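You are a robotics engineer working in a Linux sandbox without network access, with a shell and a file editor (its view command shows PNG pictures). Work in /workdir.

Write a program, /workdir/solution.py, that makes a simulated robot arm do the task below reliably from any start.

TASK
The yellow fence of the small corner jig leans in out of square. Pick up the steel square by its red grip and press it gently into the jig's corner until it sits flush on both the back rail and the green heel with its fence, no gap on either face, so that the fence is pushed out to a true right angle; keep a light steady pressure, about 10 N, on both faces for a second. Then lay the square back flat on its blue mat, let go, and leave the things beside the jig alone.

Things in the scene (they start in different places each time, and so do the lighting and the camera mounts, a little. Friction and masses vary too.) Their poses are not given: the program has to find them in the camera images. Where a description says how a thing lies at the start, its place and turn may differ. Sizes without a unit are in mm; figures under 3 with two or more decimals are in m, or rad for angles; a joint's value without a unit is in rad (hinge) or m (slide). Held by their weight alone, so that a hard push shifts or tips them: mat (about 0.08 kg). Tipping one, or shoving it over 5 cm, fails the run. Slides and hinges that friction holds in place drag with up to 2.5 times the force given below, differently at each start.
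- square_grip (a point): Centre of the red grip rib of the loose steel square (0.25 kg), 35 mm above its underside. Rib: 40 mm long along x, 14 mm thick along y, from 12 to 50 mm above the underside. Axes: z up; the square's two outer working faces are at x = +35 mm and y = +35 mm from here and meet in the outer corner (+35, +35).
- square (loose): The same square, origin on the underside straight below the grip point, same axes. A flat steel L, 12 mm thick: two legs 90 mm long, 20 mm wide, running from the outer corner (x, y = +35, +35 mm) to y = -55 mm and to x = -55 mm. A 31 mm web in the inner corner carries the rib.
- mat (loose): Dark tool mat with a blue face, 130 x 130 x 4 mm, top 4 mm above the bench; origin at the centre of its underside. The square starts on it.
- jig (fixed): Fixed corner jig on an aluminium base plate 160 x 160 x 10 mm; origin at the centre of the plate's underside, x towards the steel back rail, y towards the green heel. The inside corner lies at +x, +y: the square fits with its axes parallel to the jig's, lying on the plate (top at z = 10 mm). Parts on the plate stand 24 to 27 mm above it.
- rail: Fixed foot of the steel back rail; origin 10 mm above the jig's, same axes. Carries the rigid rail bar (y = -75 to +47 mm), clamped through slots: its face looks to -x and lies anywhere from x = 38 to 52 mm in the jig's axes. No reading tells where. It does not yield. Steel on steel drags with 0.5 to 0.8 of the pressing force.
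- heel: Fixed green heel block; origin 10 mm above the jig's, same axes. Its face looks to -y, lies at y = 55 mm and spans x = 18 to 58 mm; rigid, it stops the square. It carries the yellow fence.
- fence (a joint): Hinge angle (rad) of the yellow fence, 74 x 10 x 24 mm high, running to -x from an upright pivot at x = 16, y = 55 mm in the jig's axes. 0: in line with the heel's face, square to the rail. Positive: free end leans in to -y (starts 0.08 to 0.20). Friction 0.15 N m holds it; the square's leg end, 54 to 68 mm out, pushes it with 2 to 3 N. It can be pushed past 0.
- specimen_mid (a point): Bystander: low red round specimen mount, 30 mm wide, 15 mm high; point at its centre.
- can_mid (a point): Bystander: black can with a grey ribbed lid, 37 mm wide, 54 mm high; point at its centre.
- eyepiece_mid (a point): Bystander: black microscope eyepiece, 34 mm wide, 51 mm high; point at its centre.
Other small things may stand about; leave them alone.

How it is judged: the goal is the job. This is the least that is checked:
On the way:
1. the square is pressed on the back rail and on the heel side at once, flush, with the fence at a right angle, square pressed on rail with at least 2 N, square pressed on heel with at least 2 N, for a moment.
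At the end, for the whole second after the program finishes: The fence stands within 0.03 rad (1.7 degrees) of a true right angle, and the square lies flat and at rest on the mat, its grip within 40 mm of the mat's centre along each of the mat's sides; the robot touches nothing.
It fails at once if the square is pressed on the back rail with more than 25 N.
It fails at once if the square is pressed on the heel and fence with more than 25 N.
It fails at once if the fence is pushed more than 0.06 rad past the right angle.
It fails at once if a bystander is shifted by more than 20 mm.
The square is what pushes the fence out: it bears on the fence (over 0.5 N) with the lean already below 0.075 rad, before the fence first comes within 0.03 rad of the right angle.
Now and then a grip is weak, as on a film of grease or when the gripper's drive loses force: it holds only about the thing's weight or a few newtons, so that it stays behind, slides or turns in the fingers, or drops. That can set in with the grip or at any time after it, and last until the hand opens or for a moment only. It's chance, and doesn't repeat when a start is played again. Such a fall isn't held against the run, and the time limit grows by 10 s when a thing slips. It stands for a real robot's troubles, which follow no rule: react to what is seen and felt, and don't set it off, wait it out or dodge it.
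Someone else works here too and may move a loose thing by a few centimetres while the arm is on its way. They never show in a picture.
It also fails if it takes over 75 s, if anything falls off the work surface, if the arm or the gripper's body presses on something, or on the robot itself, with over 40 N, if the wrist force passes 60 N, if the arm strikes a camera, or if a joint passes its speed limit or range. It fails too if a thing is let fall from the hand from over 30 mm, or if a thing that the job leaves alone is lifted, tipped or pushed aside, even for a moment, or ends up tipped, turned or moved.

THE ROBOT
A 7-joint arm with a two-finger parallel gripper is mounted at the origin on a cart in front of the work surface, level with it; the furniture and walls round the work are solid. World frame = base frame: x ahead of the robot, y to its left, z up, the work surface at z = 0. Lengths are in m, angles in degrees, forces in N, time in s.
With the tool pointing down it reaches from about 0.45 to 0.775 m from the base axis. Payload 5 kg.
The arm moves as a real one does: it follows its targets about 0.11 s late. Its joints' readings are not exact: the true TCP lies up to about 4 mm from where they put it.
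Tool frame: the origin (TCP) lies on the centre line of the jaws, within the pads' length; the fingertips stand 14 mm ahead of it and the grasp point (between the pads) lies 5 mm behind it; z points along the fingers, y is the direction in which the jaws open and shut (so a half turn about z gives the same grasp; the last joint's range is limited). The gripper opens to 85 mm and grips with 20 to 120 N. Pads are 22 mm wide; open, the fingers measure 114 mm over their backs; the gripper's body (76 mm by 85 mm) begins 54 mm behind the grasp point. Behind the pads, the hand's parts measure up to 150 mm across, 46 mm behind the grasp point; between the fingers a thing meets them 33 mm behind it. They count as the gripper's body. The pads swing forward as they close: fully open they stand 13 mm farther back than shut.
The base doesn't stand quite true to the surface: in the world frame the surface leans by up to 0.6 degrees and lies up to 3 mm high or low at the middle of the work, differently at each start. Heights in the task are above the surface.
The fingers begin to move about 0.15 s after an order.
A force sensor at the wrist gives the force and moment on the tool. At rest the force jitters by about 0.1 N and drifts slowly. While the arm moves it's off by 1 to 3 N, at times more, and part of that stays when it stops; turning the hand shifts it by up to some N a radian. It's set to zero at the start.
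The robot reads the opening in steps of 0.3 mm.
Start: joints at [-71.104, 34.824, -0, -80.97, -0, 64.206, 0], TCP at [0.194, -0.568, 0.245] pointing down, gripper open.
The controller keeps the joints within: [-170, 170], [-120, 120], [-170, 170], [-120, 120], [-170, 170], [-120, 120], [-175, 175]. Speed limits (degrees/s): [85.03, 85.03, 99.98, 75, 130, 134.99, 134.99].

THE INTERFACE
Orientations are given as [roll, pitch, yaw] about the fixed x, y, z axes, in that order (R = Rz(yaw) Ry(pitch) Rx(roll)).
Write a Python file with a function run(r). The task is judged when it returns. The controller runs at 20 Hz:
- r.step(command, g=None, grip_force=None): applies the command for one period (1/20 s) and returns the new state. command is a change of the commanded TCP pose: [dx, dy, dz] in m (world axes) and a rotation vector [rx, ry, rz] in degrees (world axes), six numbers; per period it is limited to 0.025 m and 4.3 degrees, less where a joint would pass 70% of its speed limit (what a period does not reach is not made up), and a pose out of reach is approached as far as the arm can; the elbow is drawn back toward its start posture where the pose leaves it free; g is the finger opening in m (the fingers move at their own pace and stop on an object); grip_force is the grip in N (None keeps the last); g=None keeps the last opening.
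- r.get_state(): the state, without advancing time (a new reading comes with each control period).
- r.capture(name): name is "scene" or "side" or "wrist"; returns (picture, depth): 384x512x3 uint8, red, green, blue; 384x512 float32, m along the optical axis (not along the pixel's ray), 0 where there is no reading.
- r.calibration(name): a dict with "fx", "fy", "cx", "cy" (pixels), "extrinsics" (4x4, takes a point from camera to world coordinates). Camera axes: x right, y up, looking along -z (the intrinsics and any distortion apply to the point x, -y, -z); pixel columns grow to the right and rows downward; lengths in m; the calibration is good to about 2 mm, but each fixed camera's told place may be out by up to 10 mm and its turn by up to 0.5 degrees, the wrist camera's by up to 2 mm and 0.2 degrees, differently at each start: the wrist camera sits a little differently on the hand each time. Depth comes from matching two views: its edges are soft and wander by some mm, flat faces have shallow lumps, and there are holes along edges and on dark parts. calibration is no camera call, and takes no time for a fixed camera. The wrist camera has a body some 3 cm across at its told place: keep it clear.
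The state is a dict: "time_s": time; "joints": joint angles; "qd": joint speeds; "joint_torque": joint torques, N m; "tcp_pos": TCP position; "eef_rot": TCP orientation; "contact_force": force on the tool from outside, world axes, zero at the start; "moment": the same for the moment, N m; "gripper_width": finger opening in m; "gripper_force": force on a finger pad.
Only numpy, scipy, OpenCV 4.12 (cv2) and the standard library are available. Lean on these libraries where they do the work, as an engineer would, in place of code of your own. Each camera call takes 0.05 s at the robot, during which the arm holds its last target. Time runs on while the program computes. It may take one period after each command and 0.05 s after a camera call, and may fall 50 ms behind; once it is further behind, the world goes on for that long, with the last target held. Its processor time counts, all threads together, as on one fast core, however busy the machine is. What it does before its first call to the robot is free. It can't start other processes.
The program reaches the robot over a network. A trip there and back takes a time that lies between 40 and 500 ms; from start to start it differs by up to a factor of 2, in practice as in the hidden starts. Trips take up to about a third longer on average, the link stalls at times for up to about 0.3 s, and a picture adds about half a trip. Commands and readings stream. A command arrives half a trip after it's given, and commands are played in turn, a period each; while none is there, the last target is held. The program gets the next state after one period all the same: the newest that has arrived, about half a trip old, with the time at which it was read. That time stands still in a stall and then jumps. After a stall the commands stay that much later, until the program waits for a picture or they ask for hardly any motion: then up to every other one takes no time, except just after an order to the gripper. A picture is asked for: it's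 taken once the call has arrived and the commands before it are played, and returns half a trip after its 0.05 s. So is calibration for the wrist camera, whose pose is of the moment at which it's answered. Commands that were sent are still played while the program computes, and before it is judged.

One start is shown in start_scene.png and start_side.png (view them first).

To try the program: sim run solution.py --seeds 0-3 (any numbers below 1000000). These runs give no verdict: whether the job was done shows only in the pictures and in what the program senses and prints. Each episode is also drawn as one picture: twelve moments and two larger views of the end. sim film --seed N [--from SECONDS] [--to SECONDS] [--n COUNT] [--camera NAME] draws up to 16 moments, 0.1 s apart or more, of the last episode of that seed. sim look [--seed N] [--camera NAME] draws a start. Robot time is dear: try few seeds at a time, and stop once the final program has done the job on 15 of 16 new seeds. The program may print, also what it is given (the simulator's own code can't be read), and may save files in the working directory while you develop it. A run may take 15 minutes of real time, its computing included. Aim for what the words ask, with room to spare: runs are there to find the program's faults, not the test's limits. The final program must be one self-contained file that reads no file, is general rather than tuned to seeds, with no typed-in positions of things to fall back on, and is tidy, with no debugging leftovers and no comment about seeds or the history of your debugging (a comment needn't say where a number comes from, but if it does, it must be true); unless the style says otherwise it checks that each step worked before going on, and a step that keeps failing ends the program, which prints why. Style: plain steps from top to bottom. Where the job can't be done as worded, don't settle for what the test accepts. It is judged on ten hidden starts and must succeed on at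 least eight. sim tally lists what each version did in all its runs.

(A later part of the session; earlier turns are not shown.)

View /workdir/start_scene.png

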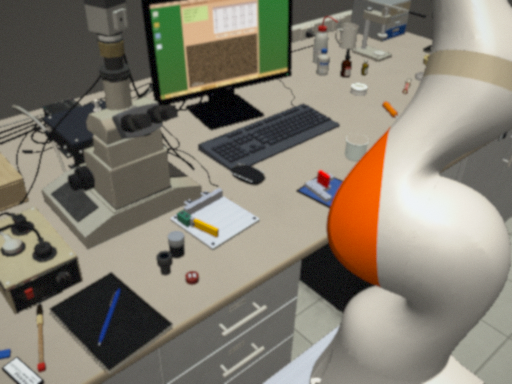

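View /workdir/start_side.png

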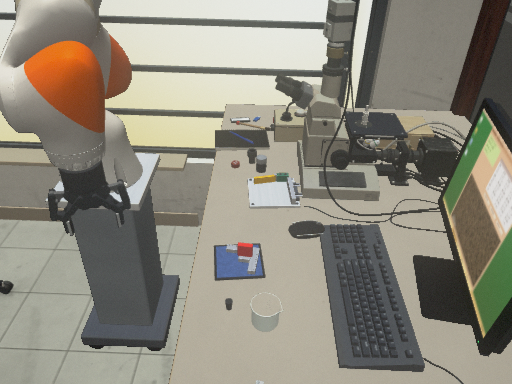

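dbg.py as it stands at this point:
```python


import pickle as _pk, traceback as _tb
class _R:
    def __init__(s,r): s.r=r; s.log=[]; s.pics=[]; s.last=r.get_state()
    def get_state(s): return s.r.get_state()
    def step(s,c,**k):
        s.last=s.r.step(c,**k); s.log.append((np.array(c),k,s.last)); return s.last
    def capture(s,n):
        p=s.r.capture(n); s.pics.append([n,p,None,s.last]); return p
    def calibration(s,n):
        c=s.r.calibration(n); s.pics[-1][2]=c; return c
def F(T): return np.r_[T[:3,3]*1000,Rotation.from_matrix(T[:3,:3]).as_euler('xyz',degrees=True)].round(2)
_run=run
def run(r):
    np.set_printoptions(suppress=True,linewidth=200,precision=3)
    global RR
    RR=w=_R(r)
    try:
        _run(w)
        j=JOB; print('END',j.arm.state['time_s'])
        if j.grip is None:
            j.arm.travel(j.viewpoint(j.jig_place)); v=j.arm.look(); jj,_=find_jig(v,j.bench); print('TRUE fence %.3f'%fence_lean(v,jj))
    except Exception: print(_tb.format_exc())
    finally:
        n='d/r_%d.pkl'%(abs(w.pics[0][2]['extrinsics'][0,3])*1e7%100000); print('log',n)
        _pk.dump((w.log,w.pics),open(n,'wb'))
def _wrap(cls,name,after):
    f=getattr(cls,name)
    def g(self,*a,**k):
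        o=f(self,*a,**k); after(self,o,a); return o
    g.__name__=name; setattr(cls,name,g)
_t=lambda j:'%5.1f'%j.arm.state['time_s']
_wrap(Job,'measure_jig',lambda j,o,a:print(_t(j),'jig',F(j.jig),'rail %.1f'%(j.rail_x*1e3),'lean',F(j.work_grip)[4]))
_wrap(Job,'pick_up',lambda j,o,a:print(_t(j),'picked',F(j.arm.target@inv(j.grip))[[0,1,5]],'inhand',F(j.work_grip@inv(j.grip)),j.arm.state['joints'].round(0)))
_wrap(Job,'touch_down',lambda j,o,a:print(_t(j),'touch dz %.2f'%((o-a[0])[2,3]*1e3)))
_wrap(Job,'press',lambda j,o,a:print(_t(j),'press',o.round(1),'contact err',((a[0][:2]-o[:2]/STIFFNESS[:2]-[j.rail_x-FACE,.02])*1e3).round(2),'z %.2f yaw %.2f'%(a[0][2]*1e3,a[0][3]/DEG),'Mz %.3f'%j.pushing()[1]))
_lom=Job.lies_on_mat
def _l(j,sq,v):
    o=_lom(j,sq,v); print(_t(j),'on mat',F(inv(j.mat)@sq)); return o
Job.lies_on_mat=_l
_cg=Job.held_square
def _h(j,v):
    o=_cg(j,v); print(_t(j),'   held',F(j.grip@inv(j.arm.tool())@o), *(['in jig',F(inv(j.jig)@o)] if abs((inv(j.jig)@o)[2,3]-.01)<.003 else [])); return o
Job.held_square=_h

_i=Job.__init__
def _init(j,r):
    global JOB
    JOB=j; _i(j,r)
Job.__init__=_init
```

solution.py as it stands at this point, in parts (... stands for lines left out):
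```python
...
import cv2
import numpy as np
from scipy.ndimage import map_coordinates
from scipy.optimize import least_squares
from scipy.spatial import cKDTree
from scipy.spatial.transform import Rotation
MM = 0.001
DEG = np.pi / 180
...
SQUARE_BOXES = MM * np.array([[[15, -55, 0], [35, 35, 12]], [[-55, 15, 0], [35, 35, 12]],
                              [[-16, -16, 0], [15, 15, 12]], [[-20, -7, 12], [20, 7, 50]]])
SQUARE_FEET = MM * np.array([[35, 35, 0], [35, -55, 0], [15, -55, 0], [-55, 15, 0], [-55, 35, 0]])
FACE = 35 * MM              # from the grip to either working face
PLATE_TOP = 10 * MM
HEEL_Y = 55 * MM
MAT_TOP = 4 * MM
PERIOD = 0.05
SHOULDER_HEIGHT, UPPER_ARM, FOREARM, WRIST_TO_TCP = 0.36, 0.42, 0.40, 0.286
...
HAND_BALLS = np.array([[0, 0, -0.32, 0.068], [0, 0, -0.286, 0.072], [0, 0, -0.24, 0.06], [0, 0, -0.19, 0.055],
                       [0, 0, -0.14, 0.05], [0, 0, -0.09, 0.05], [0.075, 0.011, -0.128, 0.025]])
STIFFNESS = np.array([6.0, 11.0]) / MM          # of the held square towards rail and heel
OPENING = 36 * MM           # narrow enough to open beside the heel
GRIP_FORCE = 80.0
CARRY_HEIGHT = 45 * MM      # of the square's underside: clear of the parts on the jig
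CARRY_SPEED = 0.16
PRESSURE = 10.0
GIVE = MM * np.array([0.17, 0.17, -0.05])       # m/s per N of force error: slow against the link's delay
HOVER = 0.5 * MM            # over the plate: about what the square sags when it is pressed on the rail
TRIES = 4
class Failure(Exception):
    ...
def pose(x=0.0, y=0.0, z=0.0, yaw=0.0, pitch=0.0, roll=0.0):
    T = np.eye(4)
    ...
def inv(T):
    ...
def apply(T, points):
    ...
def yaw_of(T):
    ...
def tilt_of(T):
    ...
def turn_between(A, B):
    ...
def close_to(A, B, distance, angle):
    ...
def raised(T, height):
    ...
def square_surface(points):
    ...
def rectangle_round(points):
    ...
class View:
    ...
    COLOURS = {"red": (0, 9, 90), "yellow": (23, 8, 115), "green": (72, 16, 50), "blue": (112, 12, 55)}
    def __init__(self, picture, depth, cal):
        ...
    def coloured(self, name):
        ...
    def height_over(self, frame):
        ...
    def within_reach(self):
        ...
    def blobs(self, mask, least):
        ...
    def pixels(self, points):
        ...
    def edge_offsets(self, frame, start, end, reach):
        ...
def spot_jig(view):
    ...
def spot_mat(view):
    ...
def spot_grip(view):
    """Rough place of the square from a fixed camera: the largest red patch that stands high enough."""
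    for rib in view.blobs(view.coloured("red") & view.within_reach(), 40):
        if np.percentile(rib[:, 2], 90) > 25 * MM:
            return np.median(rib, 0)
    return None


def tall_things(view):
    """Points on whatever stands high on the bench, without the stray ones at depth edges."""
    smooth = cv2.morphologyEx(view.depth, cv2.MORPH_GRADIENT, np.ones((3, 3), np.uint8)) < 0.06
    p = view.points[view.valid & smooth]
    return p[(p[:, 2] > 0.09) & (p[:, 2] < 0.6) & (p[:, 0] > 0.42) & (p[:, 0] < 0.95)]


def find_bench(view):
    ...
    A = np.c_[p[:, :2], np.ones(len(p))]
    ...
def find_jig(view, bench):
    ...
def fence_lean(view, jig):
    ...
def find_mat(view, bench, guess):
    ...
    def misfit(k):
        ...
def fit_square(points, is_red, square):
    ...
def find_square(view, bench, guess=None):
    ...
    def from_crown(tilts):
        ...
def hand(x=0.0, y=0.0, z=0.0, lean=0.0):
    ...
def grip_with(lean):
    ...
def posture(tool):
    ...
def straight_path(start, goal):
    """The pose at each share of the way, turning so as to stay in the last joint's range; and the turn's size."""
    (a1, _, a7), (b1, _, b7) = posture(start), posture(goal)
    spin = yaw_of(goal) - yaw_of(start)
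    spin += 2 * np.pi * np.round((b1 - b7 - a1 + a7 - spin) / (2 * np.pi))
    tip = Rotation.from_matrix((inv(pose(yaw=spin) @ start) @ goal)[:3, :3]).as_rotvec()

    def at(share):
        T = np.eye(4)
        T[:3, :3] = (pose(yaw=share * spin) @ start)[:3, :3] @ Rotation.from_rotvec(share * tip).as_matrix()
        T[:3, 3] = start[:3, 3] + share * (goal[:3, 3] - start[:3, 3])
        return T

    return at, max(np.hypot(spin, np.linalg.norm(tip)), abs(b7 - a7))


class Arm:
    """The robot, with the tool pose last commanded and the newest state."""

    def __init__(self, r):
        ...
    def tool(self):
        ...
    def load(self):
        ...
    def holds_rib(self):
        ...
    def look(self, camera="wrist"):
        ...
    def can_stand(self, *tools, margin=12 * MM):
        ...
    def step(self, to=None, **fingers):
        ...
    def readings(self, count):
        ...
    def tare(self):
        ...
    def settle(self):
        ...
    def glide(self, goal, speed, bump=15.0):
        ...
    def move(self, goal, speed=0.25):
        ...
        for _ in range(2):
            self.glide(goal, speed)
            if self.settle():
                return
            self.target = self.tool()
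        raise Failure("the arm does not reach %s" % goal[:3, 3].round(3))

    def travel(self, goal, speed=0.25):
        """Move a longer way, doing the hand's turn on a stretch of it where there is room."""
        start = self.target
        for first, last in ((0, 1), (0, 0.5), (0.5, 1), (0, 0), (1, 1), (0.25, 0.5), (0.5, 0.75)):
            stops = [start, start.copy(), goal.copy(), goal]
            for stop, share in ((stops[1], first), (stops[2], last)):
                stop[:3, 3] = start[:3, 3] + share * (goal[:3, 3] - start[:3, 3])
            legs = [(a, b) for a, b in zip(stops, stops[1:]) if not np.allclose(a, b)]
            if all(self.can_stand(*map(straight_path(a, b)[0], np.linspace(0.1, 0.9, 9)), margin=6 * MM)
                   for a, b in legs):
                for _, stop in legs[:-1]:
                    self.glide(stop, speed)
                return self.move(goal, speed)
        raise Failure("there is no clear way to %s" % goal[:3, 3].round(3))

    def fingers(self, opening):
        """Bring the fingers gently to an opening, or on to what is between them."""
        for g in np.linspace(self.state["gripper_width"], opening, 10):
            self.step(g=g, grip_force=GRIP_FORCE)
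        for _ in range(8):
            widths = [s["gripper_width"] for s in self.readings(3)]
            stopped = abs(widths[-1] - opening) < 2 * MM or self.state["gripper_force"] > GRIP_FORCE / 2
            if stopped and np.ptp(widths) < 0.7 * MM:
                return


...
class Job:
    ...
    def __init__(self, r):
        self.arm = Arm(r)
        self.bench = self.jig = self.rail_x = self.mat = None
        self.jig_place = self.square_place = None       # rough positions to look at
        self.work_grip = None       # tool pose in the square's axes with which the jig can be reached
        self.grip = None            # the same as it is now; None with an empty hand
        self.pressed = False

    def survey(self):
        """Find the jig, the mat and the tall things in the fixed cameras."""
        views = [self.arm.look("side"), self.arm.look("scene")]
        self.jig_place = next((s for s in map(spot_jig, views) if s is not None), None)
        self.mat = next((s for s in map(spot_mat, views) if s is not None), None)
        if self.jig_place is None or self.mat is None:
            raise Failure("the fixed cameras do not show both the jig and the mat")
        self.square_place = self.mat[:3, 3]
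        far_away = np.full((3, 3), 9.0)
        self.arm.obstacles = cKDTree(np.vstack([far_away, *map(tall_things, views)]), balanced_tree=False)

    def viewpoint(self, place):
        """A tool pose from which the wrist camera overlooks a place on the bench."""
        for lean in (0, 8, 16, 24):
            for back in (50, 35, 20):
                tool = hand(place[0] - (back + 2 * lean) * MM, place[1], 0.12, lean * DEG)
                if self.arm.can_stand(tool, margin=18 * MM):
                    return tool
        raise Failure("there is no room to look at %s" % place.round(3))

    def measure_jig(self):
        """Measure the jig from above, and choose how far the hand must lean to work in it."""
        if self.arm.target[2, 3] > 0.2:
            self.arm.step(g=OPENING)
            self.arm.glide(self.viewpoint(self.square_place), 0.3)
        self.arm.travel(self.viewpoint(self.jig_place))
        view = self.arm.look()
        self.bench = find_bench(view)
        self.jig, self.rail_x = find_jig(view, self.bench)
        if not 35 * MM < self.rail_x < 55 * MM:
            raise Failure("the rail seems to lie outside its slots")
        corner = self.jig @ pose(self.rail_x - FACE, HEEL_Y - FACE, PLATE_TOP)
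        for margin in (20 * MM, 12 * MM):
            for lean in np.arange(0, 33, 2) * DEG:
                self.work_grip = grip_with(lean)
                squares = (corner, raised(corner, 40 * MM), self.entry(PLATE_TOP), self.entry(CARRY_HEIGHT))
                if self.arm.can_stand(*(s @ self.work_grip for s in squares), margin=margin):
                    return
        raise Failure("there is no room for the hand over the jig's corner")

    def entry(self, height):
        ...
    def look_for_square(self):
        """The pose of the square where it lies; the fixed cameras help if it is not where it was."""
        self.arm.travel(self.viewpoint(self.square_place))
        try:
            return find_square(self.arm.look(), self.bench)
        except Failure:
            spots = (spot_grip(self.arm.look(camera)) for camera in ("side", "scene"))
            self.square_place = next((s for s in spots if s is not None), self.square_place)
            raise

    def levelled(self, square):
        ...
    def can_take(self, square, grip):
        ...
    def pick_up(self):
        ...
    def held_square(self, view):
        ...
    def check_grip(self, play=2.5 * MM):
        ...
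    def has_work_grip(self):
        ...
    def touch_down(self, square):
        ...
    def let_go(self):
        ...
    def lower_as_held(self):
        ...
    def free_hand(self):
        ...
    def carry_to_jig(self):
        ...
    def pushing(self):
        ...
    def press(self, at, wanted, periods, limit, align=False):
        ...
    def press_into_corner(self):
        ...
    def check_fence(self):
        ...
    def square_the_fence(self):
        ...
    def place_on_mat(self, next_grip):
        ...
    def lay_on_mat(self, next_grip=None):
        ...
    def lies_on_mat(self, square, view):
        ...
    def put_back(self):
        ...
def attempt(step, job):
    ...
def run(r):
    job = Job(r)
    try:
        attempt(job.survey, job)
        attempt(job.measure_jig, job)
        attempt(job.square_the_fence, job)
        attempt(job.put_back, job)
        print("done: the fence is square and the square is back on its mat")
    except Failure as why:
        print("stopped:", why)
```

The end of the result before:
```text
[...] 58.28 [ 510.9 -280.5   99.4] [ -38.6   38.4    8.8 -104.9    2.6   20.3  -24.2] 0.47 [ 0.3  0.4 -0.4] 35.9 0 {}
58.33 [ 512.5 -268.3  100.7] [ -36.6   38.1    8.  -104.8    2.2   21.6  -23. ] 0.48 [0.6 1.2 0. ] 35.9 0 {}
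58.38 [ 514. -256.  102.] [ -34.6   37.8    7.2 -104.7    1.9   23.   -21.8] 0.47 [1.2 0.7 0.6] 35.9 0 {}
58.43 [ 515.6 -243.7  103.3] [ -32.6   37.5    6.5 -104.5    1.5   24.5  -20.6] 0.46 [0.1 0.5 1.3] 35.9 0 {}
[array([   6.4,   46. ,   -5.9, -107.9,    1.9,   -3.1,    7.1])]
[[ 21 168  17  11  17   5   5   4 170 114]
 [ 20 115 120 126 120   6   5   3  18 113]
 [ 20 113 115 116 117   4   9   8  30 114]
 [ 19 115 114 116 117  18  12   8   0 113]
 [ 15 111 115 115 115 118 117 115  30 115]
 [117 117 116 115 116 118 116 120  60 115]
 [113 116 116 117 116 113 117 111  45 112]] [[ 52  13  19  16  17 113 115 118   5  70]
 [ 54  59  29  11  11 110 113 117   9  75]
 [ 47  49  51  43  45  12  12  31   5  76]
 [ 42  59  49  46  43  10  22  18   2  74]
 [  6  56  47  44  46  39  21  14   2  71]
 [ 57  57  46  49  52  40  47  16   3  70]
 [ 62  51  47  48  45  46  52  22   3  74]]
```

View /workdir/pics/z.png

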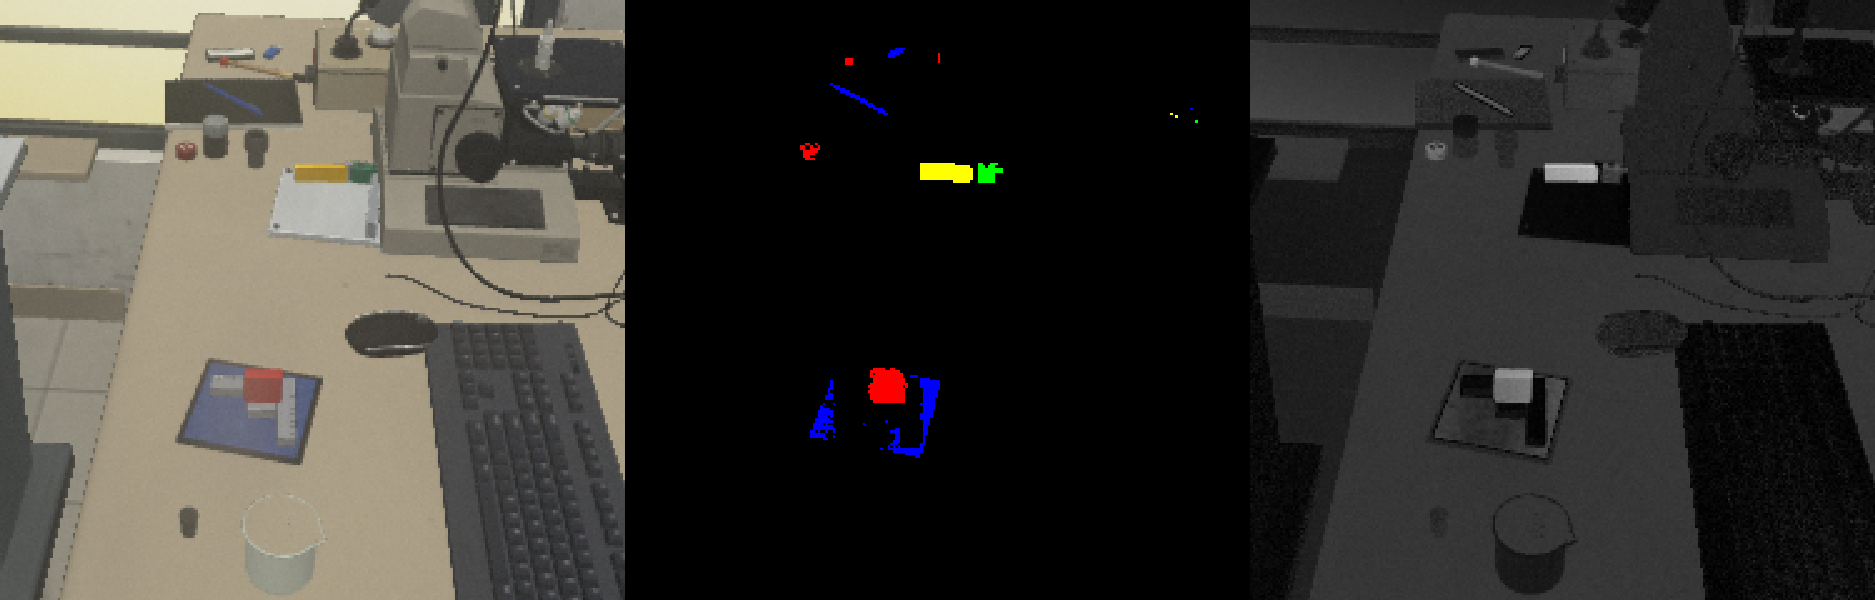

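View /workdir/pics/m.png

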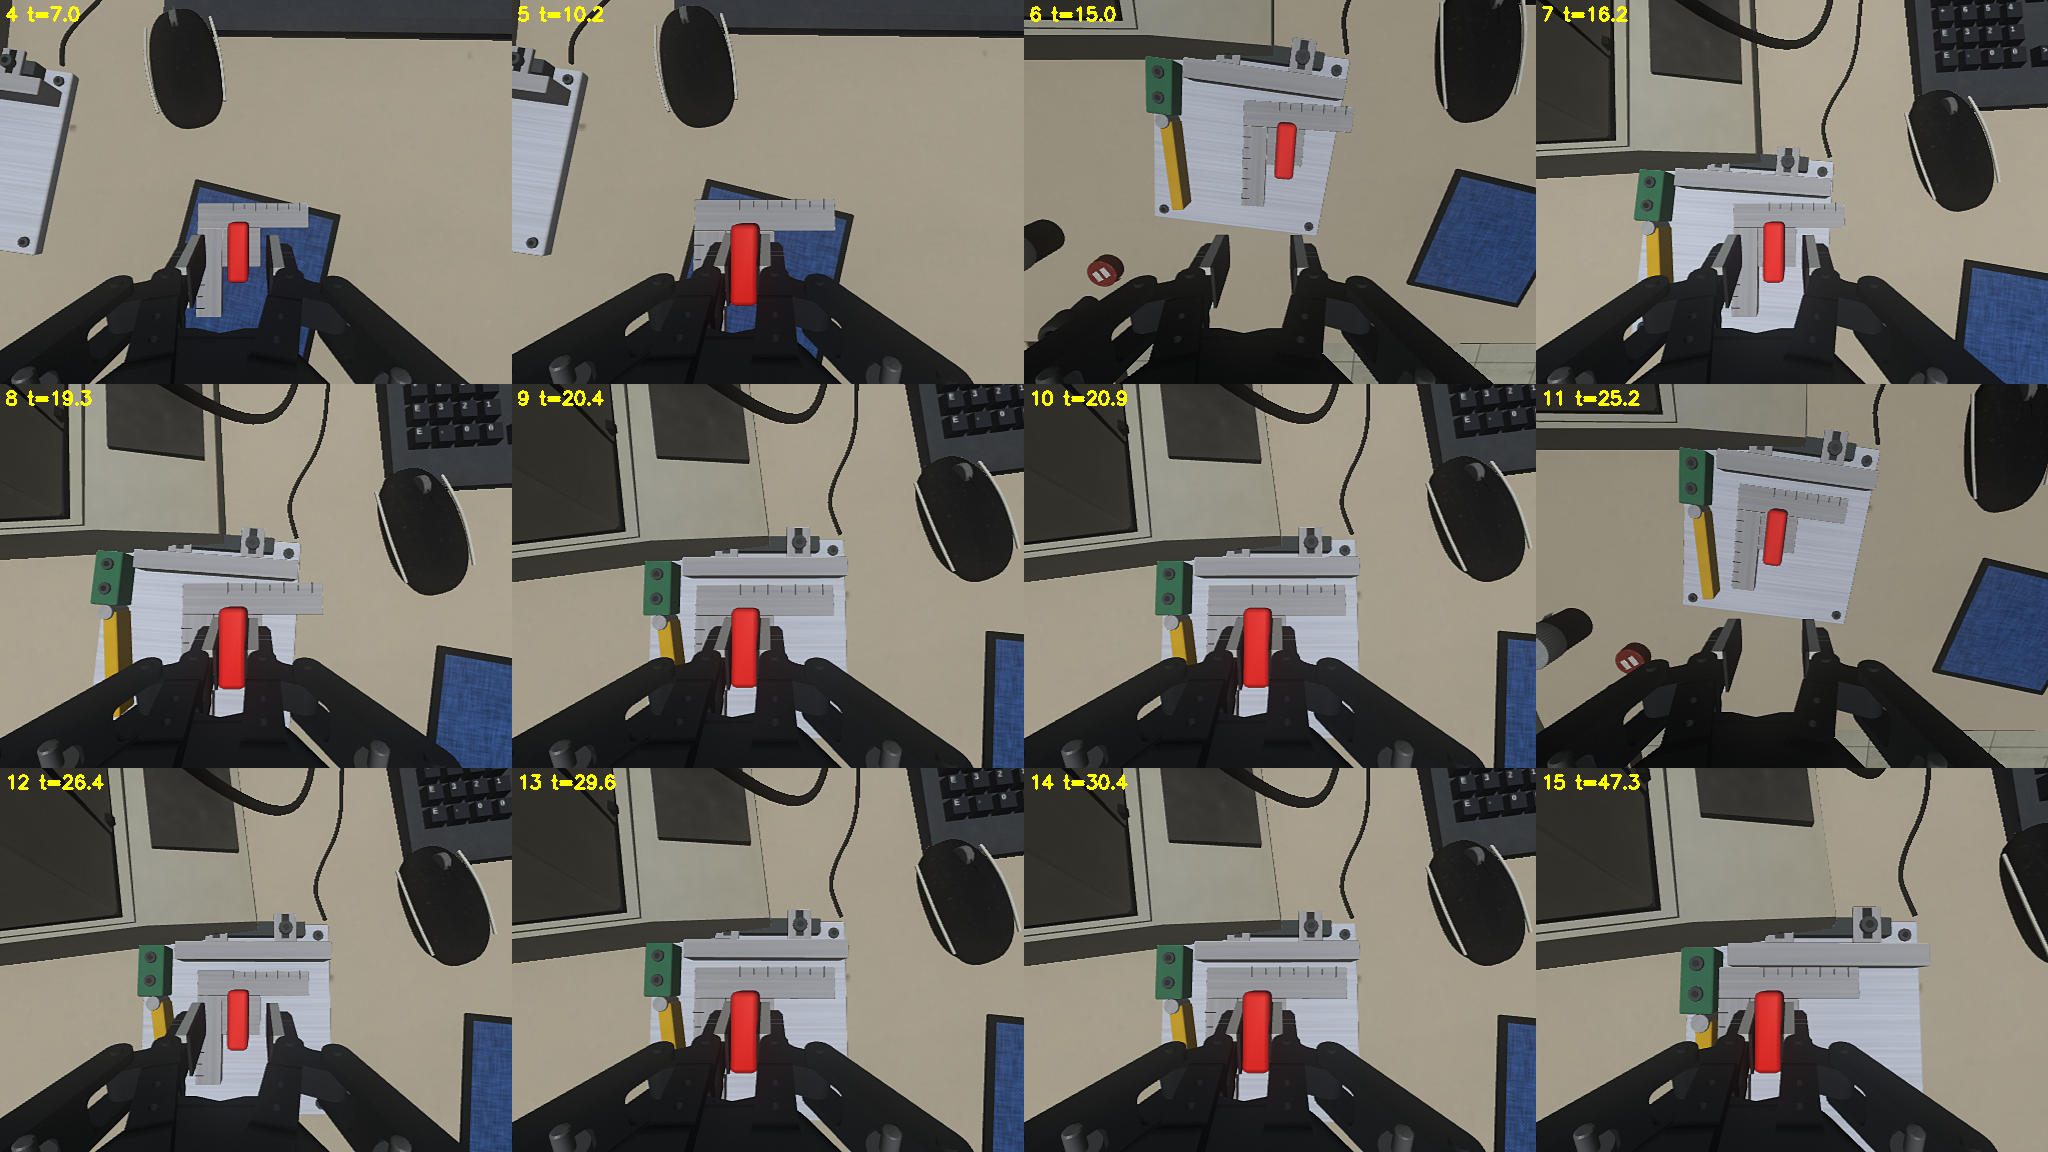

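```bash
cd /workdir; cat > a6.py <<'E'
from solution import *
import pickle,glob
np.set_printoptions(suppress=True,precision=0,linewidth=200)
for f in sorted(glob.glob('d/r_*.pkl')):
  log,pics=pickle.load(open(f,'rb'))
  V=[View(*p[1],p[2]) for p in pics]
  b=find_bench(V[2]);j,r=find_jig(V[2],b);o=[]
  m=next(s for s in map(spot_mat,V[:2]) if s is not None);m0=m
  for i in range(3,len(V)):
    try: m=find_mat(V[i],b,m); o.append((i,((m-m0)[:2,3]*1e3)))
    except Failure as e: pass
  print(f,((find_square(V[3],b)[:3,3]-spot_grip(V[0]))[:2]*1e3),' '.join('%d%s'%a for a in o))
E
python3 a6.py
rm pics/look_*; for s in $(seq 300 379); do sim look --seed $s --camera side; done > looks.txt; for s in $(seq 300 339); do sim look --seed $s --camera wrist; done > looksw.txt; python3 -c "
import cv2,numpy as np
F=[l.split()[-1] for l in open('looks.txt')]
I=[cv2.imread(f)[125:310,185:335] for f in F]
I.sort(key=lambda a:-np.percentile(cv2.cvtColor(a,cv2.COLOR_BGR2GRAY),1))
A=np.vstack([np.hstack([cv2.resize(a,(250,308)) for a in I[i:i+8]]) for i in (0,8)])
W=[cv2.resize(cv2.imread(l.split()[-1]),(200,150)) for l in open('looksw.txt')]
cv2.imwrite('pics/m.png',np.vstack([A]+[np.hstack(W[i:i+10]) for i in range(0,40,10)]))"
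```

View /workdir/pics/m.png

```text
d/r_15054.pkl [-2. 16.] 3[-1.  6.] 4[-1.  6.] 5[-1.  6.] 9[-1.  6.] 10[-1.  6.] 11[-1.  6.]
d/r_17655.pkl [5. 7.] 3[7. 2.] 4[9. 3.] 5[9. 2.] 6[8. 1.] 7[9. 1.] 8[8. 1.] 9[7. 2.] 10[7. 1.] 11[7. 2.]
d/r_202.pkl [-10.   4.] 3[-7. -2.] 4[-6. -3.] 5[-6. -3.] 6[-6. -3.] 7[-5. -3.] 8[-5. -3.] 9[-7. -3.] 10[-7. -3.] 11[-7. -4.]
d/r_30462.pkl [-8. -5.] 3[-8. -9.] 4[-8. -9.] 5[-8. -9.] 6[ -7. -10.] 7[ -7. -10.] 8[ -7. -10.] 9[-8. -9.] 10[-8. -9.] 11[-9. -9.]
d/r_4847.pkl [-5. 10.] 3[-5. 11.] 4[-4. 11.] 5[-4. 11.] 6[-5. 12.] 7[-4. 12.] 8[-4. 12.] 9[-4. 11.] 10[-3. 11.] 11[-4. 11.]
d/r_52320.pkl [-1. -6.] 3[ 9. -8.] 4[11. -8.] 5[10. -8.] 9[ 13. -10.] 10[12. -9.] 11[12. -9.]
d/r_62334.pkl [1. 4.] 3[ 5. -1.] 4[ 5. -1.] 5[ 5. -1.] 9[ 5. -1.] 10[ 5. -1.]
d/r_65497.pkl [3. 6.] 3[2. 0.] 4[ 2. -0.] 5[3. 0.] 6[ 3. -0.] 7[ 3. -0.] 8[ 3. -0.] 9[ 3. -0.] 10[ 3. -0.] 11[ 4. -0.] 12[ 4. -0.] 13[ 3. -0.] 14[ 2. -0.] 15[ 3. -0.] 16[3. 0.]
d/r_73607.pkl [4. 7.] 3[3. 3.] 4[3. 3.] 5[3. 3.] 6[3. 3.] 7[4. 3.] 8[4. 3.] 9[4. 3.] 10[4. 3.] 11[3. 3.] 12[3. 3.] 13[3. 3.] 14[4. 3.] 16[4. 3.] 17[3. 4.] 18[4. 4.] 19[3. 3.]
d/r_79683.pkl [-9.  3.] 3[-9. -7.] 4[-7. -8.] 5[-7. -8.] 6[-9. -6.] 7[-9. -6.] 8[-9. -6.] 9[-9. -7.] 10[-10.  -6.] 11[-10.  -6.]
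d/r_85324.pkl [-5. -3.] 3[-3.  0.] 4[-3. -0.] 5[-3. -0.] 6[-3. -0.] 7[-3.  0.] 8[-3. -0.] 9[-3. -0.] 10[-2. -0.] 12[-1. -0.] 13[-3. -0.] 14[-3. -1.] 15[-3. -0.] 16[-2.  0.]
d/r_98300.pkl [ 6. -5.] 3[  7. -10.] 4[  7. -10.] 5[  7. -10.] 6[  7. -11.] 8[  7. -11.] 9[ 7. -9.] 10[  8. -10.] 11[  8. -10.] 12[ 7. -9.] 13[ 7. -9.] 14[  7. -10.] 15[ 7. -9.]
```

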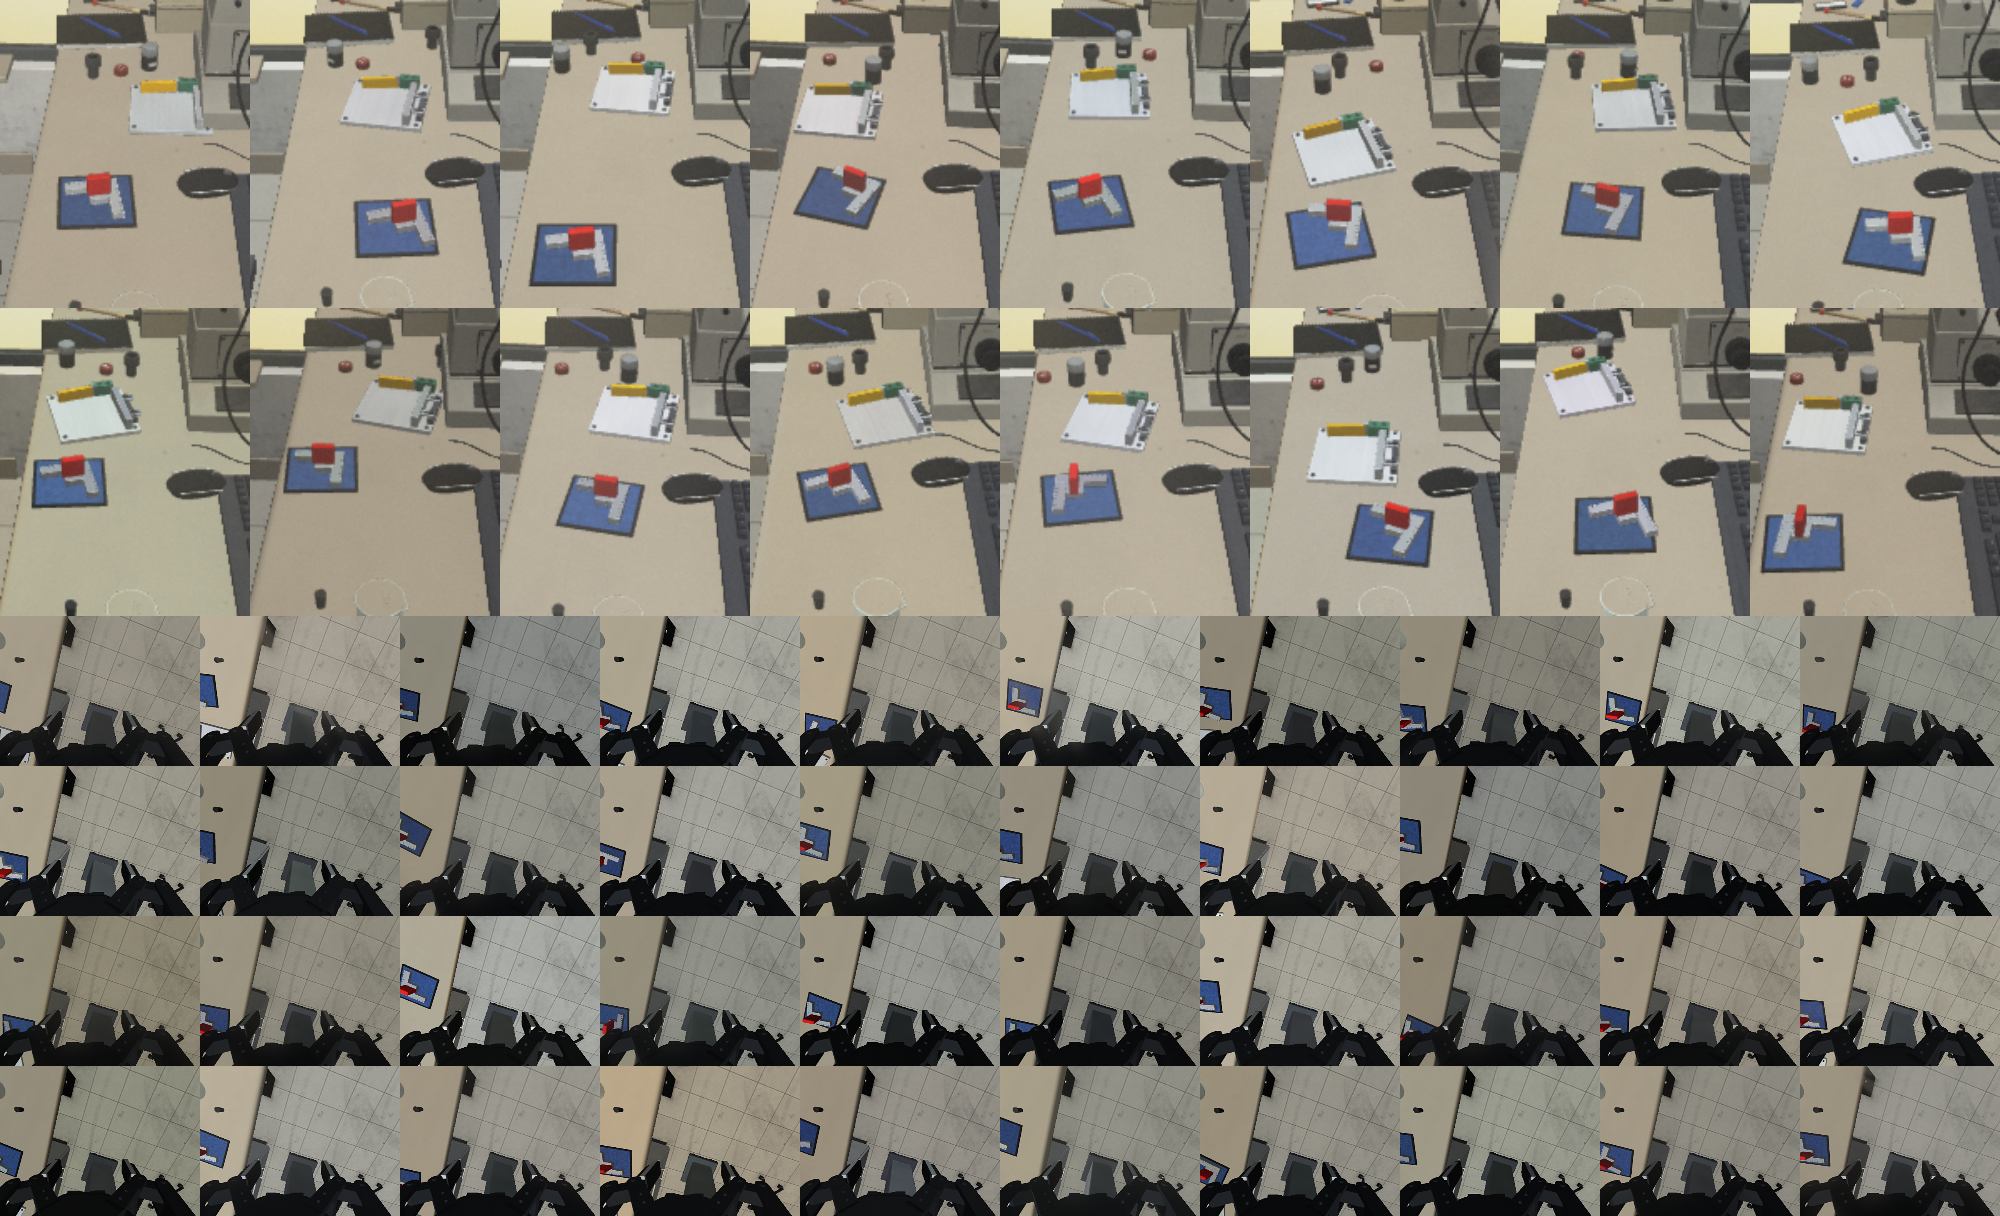

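```bash
cd /workdir; python3 - <<'E'
s=open('solution.py').read()
def rep(a,b):
    global s
    assert s.count(a)==1,a
    s=s.replace(a,b)
rep("max(np.hypot(spin, np.linalg.norm(tip)), abs(b7 - a7))","max(np.hypot(spin, 1.6 * np.linalg.norm(tip)), abs(b7 - a7))")
rep('''    """The pose at each share of the way, turning so as to stay in the last joint's range; and the turn's size."""''','''    """The pose at each share of the way, turning so as to stay in the last joint's range.

    Also returns the turn's size, with tipping weighted up since it takes more joints than spinning.
    """''')
a=s.index('    def travel('); b=s.index('    def fingers(')
s=s[:a]+'''    def travel(self, goal, speed=0.25):
        """Move a longer way: turn the hand on a stretch of it where there is room, swinging out if need be."""
        start = self.target
        stretches = ((0, 1), (0, 0.5), (0.5, 1), (0, 0), (1, 1), (0.25, 0.5), (0.5, 0.75))
        for outward, stretch in product((1.0, 1.06, 1.12), stretches):
            stops = [start, start.copy(), goal.copy(), goal]
            for stop, share in zip(stops[1:3], stretch):
                stop[:3, 3] = (start[:3, 3] + share * (goal[:3, 3] - start[:3, 3])) * [outward, outward, 1]
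            legs = [(a, b) for a, b in zip(stops, stops[1:]) if not np.allclose(a, b)]
            if all(self.can_stand(*map(straight_path(a, b)[0], np.linspace(0.1, 0.9, 9)), margin=6 * MM)
                   for a, b in legs):
                for _, stop in legs[:-1]:
                    self.glide(stop, speed)
                return self.move(goal, speed)
        raise Failure("there is no clear way to %s" % goal[:3, 3].round(3))

'''+s[b:]
rep('import cv2\n','from itertools import product\n\nimport cv2\n')
a=s.index('    def survey('); b=s.index('        far_away =')
s=s[:a]+'''    def first_spot(self, spot, views):
        return next((s for s in map(spot, views) if s is not None), None)

    def survey(self):
        """Find the jig, the mat and the tall things in the fixed cameras."""
        views = [self.arm.look("side"), self.arm.look("scene")]
        self.jig_place = first_spot(spot_jig, views)
        self.mat = first_spot(spot_mat, views)
        self.square_place = first_spot(spot_grip, views) if self.mat is None else self.mat[:3, 3]
        if self.jig_place is None or self.square_place is None:
            raise Failure("the fixed cameras do not show both the jig and the square")
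        if self.mat is None:        # washed out by glare; it lies under the square
            self.mat = pose(*self.square_place[:2])
'''.split('\n',3)[3]+s[b:]
rep('''def tall_things(''','''def first_spot(spot, views):
    """What a spotting function gives for the first view in which it finds its thing, or None."""
    return next((s for s in map(spot, views) if s is not None), None)


def tall_things(''')
rep('''            spots = (spot_grip(self.arm.look(camera)) for camera in ("side", "scene"))
            self.square_place = next((s for s in spots if s is not None), self.square_place)
''','''            place = first_spot(spot_grip, map(self.arm.look, ("side", "scene")))
            if place is not None:
                self.square_place = place
''')
rep("(50, 35, 20)","(50, 35, 20, 5)")
rep('''    def measure_jig(self):
        """Measure the jig from above, and choose how far the hand must lean to work in it."""
        if self.arm.target[2, 3] > 0.2:
            self.arm.step(g=OPENING)
            self.arm.glide(self.viewpoint(self.square_place), 0.3)
''','''    def come_over_bench(self):
        self.arm.step(g=OPENING)
        self.arm.travel(self.viewpoint(self.square_place))

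    def measure_jig(self):
        """Measure the jig from above."""
''')
rep('''slots")
        corner = self.jig''','''slots")

    def choose_lean(self):
        """Lean the hand back no more than it takes to clear whatever overhangs the jig."""
        corner = self.jig''')
rep('''        attempt(job.measure_jig, job)
''','''        attempt(job.come_over_bench, job)
        attempt(job.measure_jig, job)
        job.choose_lean()
''')
open('solution.py','w').write(s)
E
sed -i "s/_wrap(Job,'measure_jig'/_wrap(Job,'choose_lean'/" dbg.py
cat > mc.py <<'E'
import solution as S
from solution import *
import pickle,glob,collections,sys
rng=np.random.default_rng(int(sys.argv[1]))
OB=[]
for f in sorted(glob.glob('d/r_*.pkl')):
    log,pics=pickle.load(open(f,'rb')); OB.append(cKDTree(np.vstack([tall_things(View(*p[1],p[2])) for p in pics[:2]])))
class R:
    def get_state(s): return dict(tcp_pos=np.array([.194,-.568,.245]),eef_rot=np.array([180,0,-71.1]),time_s=0)
def glide(a,g,speed=.25,bump=0):
    a.T+=max(np.linalg.norm(g[:3,3]-a.target[:3,3])/speed,straight_path(a.target,g)[1]/(70*DEG))+.3; a.target=g
Arm.glide=glide;Arm.move=glide;Arm.step=lambda *a,**k:0;Arm.fingers=lambda *a:0;Arm.holds_rib=lambda a:True;Arm.look=lambda a:None
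Job.check_grip=lambda *a:None
C=collections.Counter();Ts=[]
for n in range(150):
    while 1:
        jx,jy=rng.uniform(.44,.615),rng.uniform(-.19,.04);mx,my=rng.uniform(.43,.59),rng.uniform(-.42,-.19)
        if jy-my>.155 and np.hypot(jx,jy)>.45: break
    j=Job(R());j.arm.T=0;j.arm.obstacles=OB[n%len(OB)];j.bench=np.eye(4);j.jig=pose(jx,jy,yaw=rng.uniform(-17,17)*DEG);j.rail_x=rng.uniform(.038,.052)
    yaw=rng.uniform(-25,25)+rng.choice([0,0,0,90,180,-90]);j.mat=pose(mx,my,.004,rng.uniform(-15,15)*DEG);W=dict(sq=pose(mx,my,.004,yaw*DEG)@pose(.01,.01),n=0)
    j.square_place=j.mat[:3,3];j.jig_place=j.jig[:3,3]
    S.find_square=lambda *a:W['sq'];S.find_mat=lambda *a:j.mat
    def td(s,sq): W['sq']=sq;W['n']+=1;s.arm.move(sq@s.grip,.06)
    Job.touch_down=td
    st='start'
    try:
        j.come_over_bench();st='view';j.arm.travel(j.viewpoint(j.jig_place));st='lean';j.choose_lean();st='carry';j.carry_to_jig();k=W['n'];st='back';j.lay_on_mat()
        C['ok regrasps %d'%k]+=1;Ts.append(j.arm.T)
    except Failure as e:
        C[st]+=1;print(st,e,np.round([jx,jy,yaw_of(j.jig)/DEG,mx,my,yaw],2),None if j.work_grip is None else round(np.degrees(np.arcsin(j.work_grip[0,2]))))
print(C,np.percentile(Ts,[50,90,100]))
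E
for i in 1 2 3; do OMP_NUM_THREADS=1 python3 mc.py $i > mc$i.txt 2>&1 & done; wait; cat mc?.txt
```

```text
Counter({'ok regrasps 0': 146, 'ok regrasps 1': 4}) [13.45034012 16.36771935 29.95921657]
carry there is no clear way to [0.61  0.033 0.08 ] [  0.61   0.04  -2.18   0.47  -0.28 -21.73] 32
Counter({'ok regrasps 0': 147, 'ok regrasps 1': 2, 'carry': 1}) [13.11339612 15.79625824 26.34145684]
Counter({'ok regrasps 0': 149, 'ok regrasps 1': 1}) [13.52540201 16.05843355 21.06359418]
```

```bash
cd /workdir; sed -i 's/product((1.0, 1.06, 1.12), stretches)/product((1.0, 1.06, 0.94, 1.12), stretches)/; s/where there is room, swinging out if need be/where there is room, on a detour if need be/' solution.py; OMP_NUM_THREADS=1 python3 mc.py 2; cat solution.py dbg.py | sed 's/        if j.grip is None:/        if 0:/' > t.py; sim run t.py --seeds 34,305;  sed -i 's/168 \* DEG/150 * DEG/' t.py; sim run t.py --seeds 12
```

```text
carry there is no clear way to [0.61  0.033 0.08 ] [  0.61   0.04  -2.18   0.47  -0.28 -21.73] 32
Counter({'ok regrasps 0': 147, 'ok regrasps 1': 2, 'carry': 1}) [13.11339612 15.79625824 26.34145684]
seed 34: ran (41.76 s, 0.37 s of it while the program computed)
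  peaks (forces smoothed over 0.04 s; joint_speed as a share of its limit): {'wrist_N': 16.73, 'joint_speed': 0.41}
  printed:
      4.0 jig [608.78 -58.91  -1.28  -0.17   0.09   6.  ] rail 48.5 lean -20.0
     11.1    held [-0.05  0.33 -0.3  -0.05 -0.09  0.77]
     11.1 picked [ 452.68 -207.11   17.97] inhand [-0.05  0.33 -0.3  -0.    0.    0.  ] [ -53.   38.   25. -116.    2.   15.  -55.]
     13.4    held [ 0.07  0.22 -0.03 -0.04 -0.12 -0.02]
     16.9 touch dz -0.05
     19.9 press [5.7 0.5 2. ] contact err [ -0.65 -24.04] z 9.95 yaw 0.16 Mz -0.028
     26.2 press [1.1 8.9 0.6] contact err [-0.94  0.41] z 9.95 yaw 0.16 Mz -0.474
     29.2 press [ 9.3 10.2  3.8] contact err [-0.88  0.25] z 10.27 yaw 0.16 Mz -0.633
     29.5    held [ 0.79  0.17 -0.03 -0.17 -0.27  0.52] in jig [14.1  20.48  9.84 -0.19 -0.16  0.63]
    pressed with 9.3 N on the rail and 10.2 N on heel and fence
    the fence leans by -0.012 rad
     33.7    held [-0.83 -0.26  0.06 -0.05 -0.08  0.47]
     34.6    held [-0.02 -0.36  0.01 -0.05 -0.02  1.68]
     38.0 touch dz -0.05
     40.1 on mat [ 8.75 10.51 -0.41  0.11  0.06  0.64]
    done: the fence is square and the square is back on its mat
    END 40.0667
    log d/r_3114.pkl
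seed 305: ran (46.05 s, 0.33 s of it while the program computed)
  peaks (forces smoothed over 0.04 s; joint_speed as a share of its limit): {'wrist_N': 20.72, 'joint_speed': 0.37}
  printed:
      4.2 jig [528.65 -20.44  -1.35   0.37   0.07  -6.86] rail 41.6 lean -12.0
     12.7    held [ 0.27 -0.61 -0.14 -0.05  0.08  0.69]
     12.7 picked [ 440.84 -401.86    2.02] inhand [ 0.27 -0.61 -0.14  0.    0.    0.  ] [-52.  45.   8. -94.   7.  33. -54.]
     16.2    held [-0.04 -0.34 -0.03 -0.03  0.13  0.21]
     18.8 touch dz 0.81
     22.5 press [ 5.1 -0.3  1. ] contact err [  0.13 -23.97] z 10.81 yaw 0.00 Mz -0.042
     28.6 press [0.5 9.  1.5] contact err [-0.05 -0.02] z 10.81 yaw 0.00 Mz -0.188
     31.8 press [9.2 9.8 3.4] contact err [0.12 0.02] z 11.10 yaw 0.00 Mz -0.393
     32.1    held [ 0.66  0.17  0.03 -0.19 -0.08  0.18] in jig [ 7.75 20.24 10.69 -0.24  0.09  0.13]
    pressed with 9.2 N on the rail and 9.8 N on heel and fence
    the fence leans by -0.001 rad
     37.4    held [-0.48  0.23  0.01 -0.06  0.08  0.44]
     38.2    held [ 0.05 -0.17 -0.03 -0.03  0.15  0.48]
     41.8 touch dz 0.31
     44.1 on mat [ 9.91 10.02 -0.33 -0.14  0.18 -0.45]
    done: the fence is square and the square is back on its mat
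    END 44.1417
    log d/r_77320.pkl
seed 34 drawn, picture: /workdir/pics/film_22_34.png
seed 305 drawn, picture: /workdir/pics/film_22_305.png
2 run
seed 12: ran (56.43 s, 0.3 s of it while the program computed)
  peaks (forces smoothed over 0.04 s; joint_speed as a share of its limit): {'wrist_N': 14.77, 'joint_speed': 0.52}
  printed:
      4.2 jig [546.26 -30.49   2.06  -0.32  -0.42   1.37] rail 39.3 lean -14.0
     10.9    held [-0.19 -0.25 -0.09  0.03 -0.1  -0.6 ]
     10.9 picked [ 488.97 -266.93  170.78] inhand [  9.04   0.25   3.14   0.    14.   180.  ] [-29.  44.   1. -95.  -1.  41. -19.]
     13.1    held [ 0.03  0.18 -0.02 -0.07 -0.04 -0.33]
     14.1    held [-0.03 -0.27  0.04 -0.03 -0.06 -0.43]
     17.3 touch dz 0.24
     27.0    held [-0.14  0.26  0.19  0.1   0.34  0.14]
     27.0 picked [ 482.52 -242.44   81.01] inhand [-0.14  0.26  0.19  0.    0.   -0.  ] [ -45.   46.   16.  -94.    2.   47. -115.]
     29.9    held [ 0.01 -0.16 -0.01  0.08  0.35  0.42]
     32.4 touch dz 1.24
     35.6 press [5.2 0.4 0.9] contact err [ -0.19 -24.04] z 11.24 yaw 0.16 Mz -0.051
     42.2 press [1.7 9.3 1.1] contact err [-0.57  0.12] z 11.24 yaw 0.16 Mz -0.204
     44.9 press [ 9.4 10.3  3. ] contact err [-0.4   0.19] z 11.34 yaw 0.16 Mz -0.477
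     45.2    held [ 0.25 -0.09 -0.06 -0.03  0.19  0.03] in jig [ 4.6  20.2  10.84 -0.07  0.34  0.14]
    pressed with 9.4 N on the rail and 10.3 N on heel and fence
    the fence leans by -0.009 rad
     49.7    held [-0.42 -0.2   0.04  0.13  0.41 -0.34]
     52.8 touch dz 0.65
     54.7 on mat [  9.19  -9.53  -0.33   0.02  -0.01 -90.11]
    done: the fence is square and the square is back on its mat
    END 54.7333
    log d/r_17655.pkl
seed 12 drawn, picture: /workdir/pics/film_23_12.png
1 run
```

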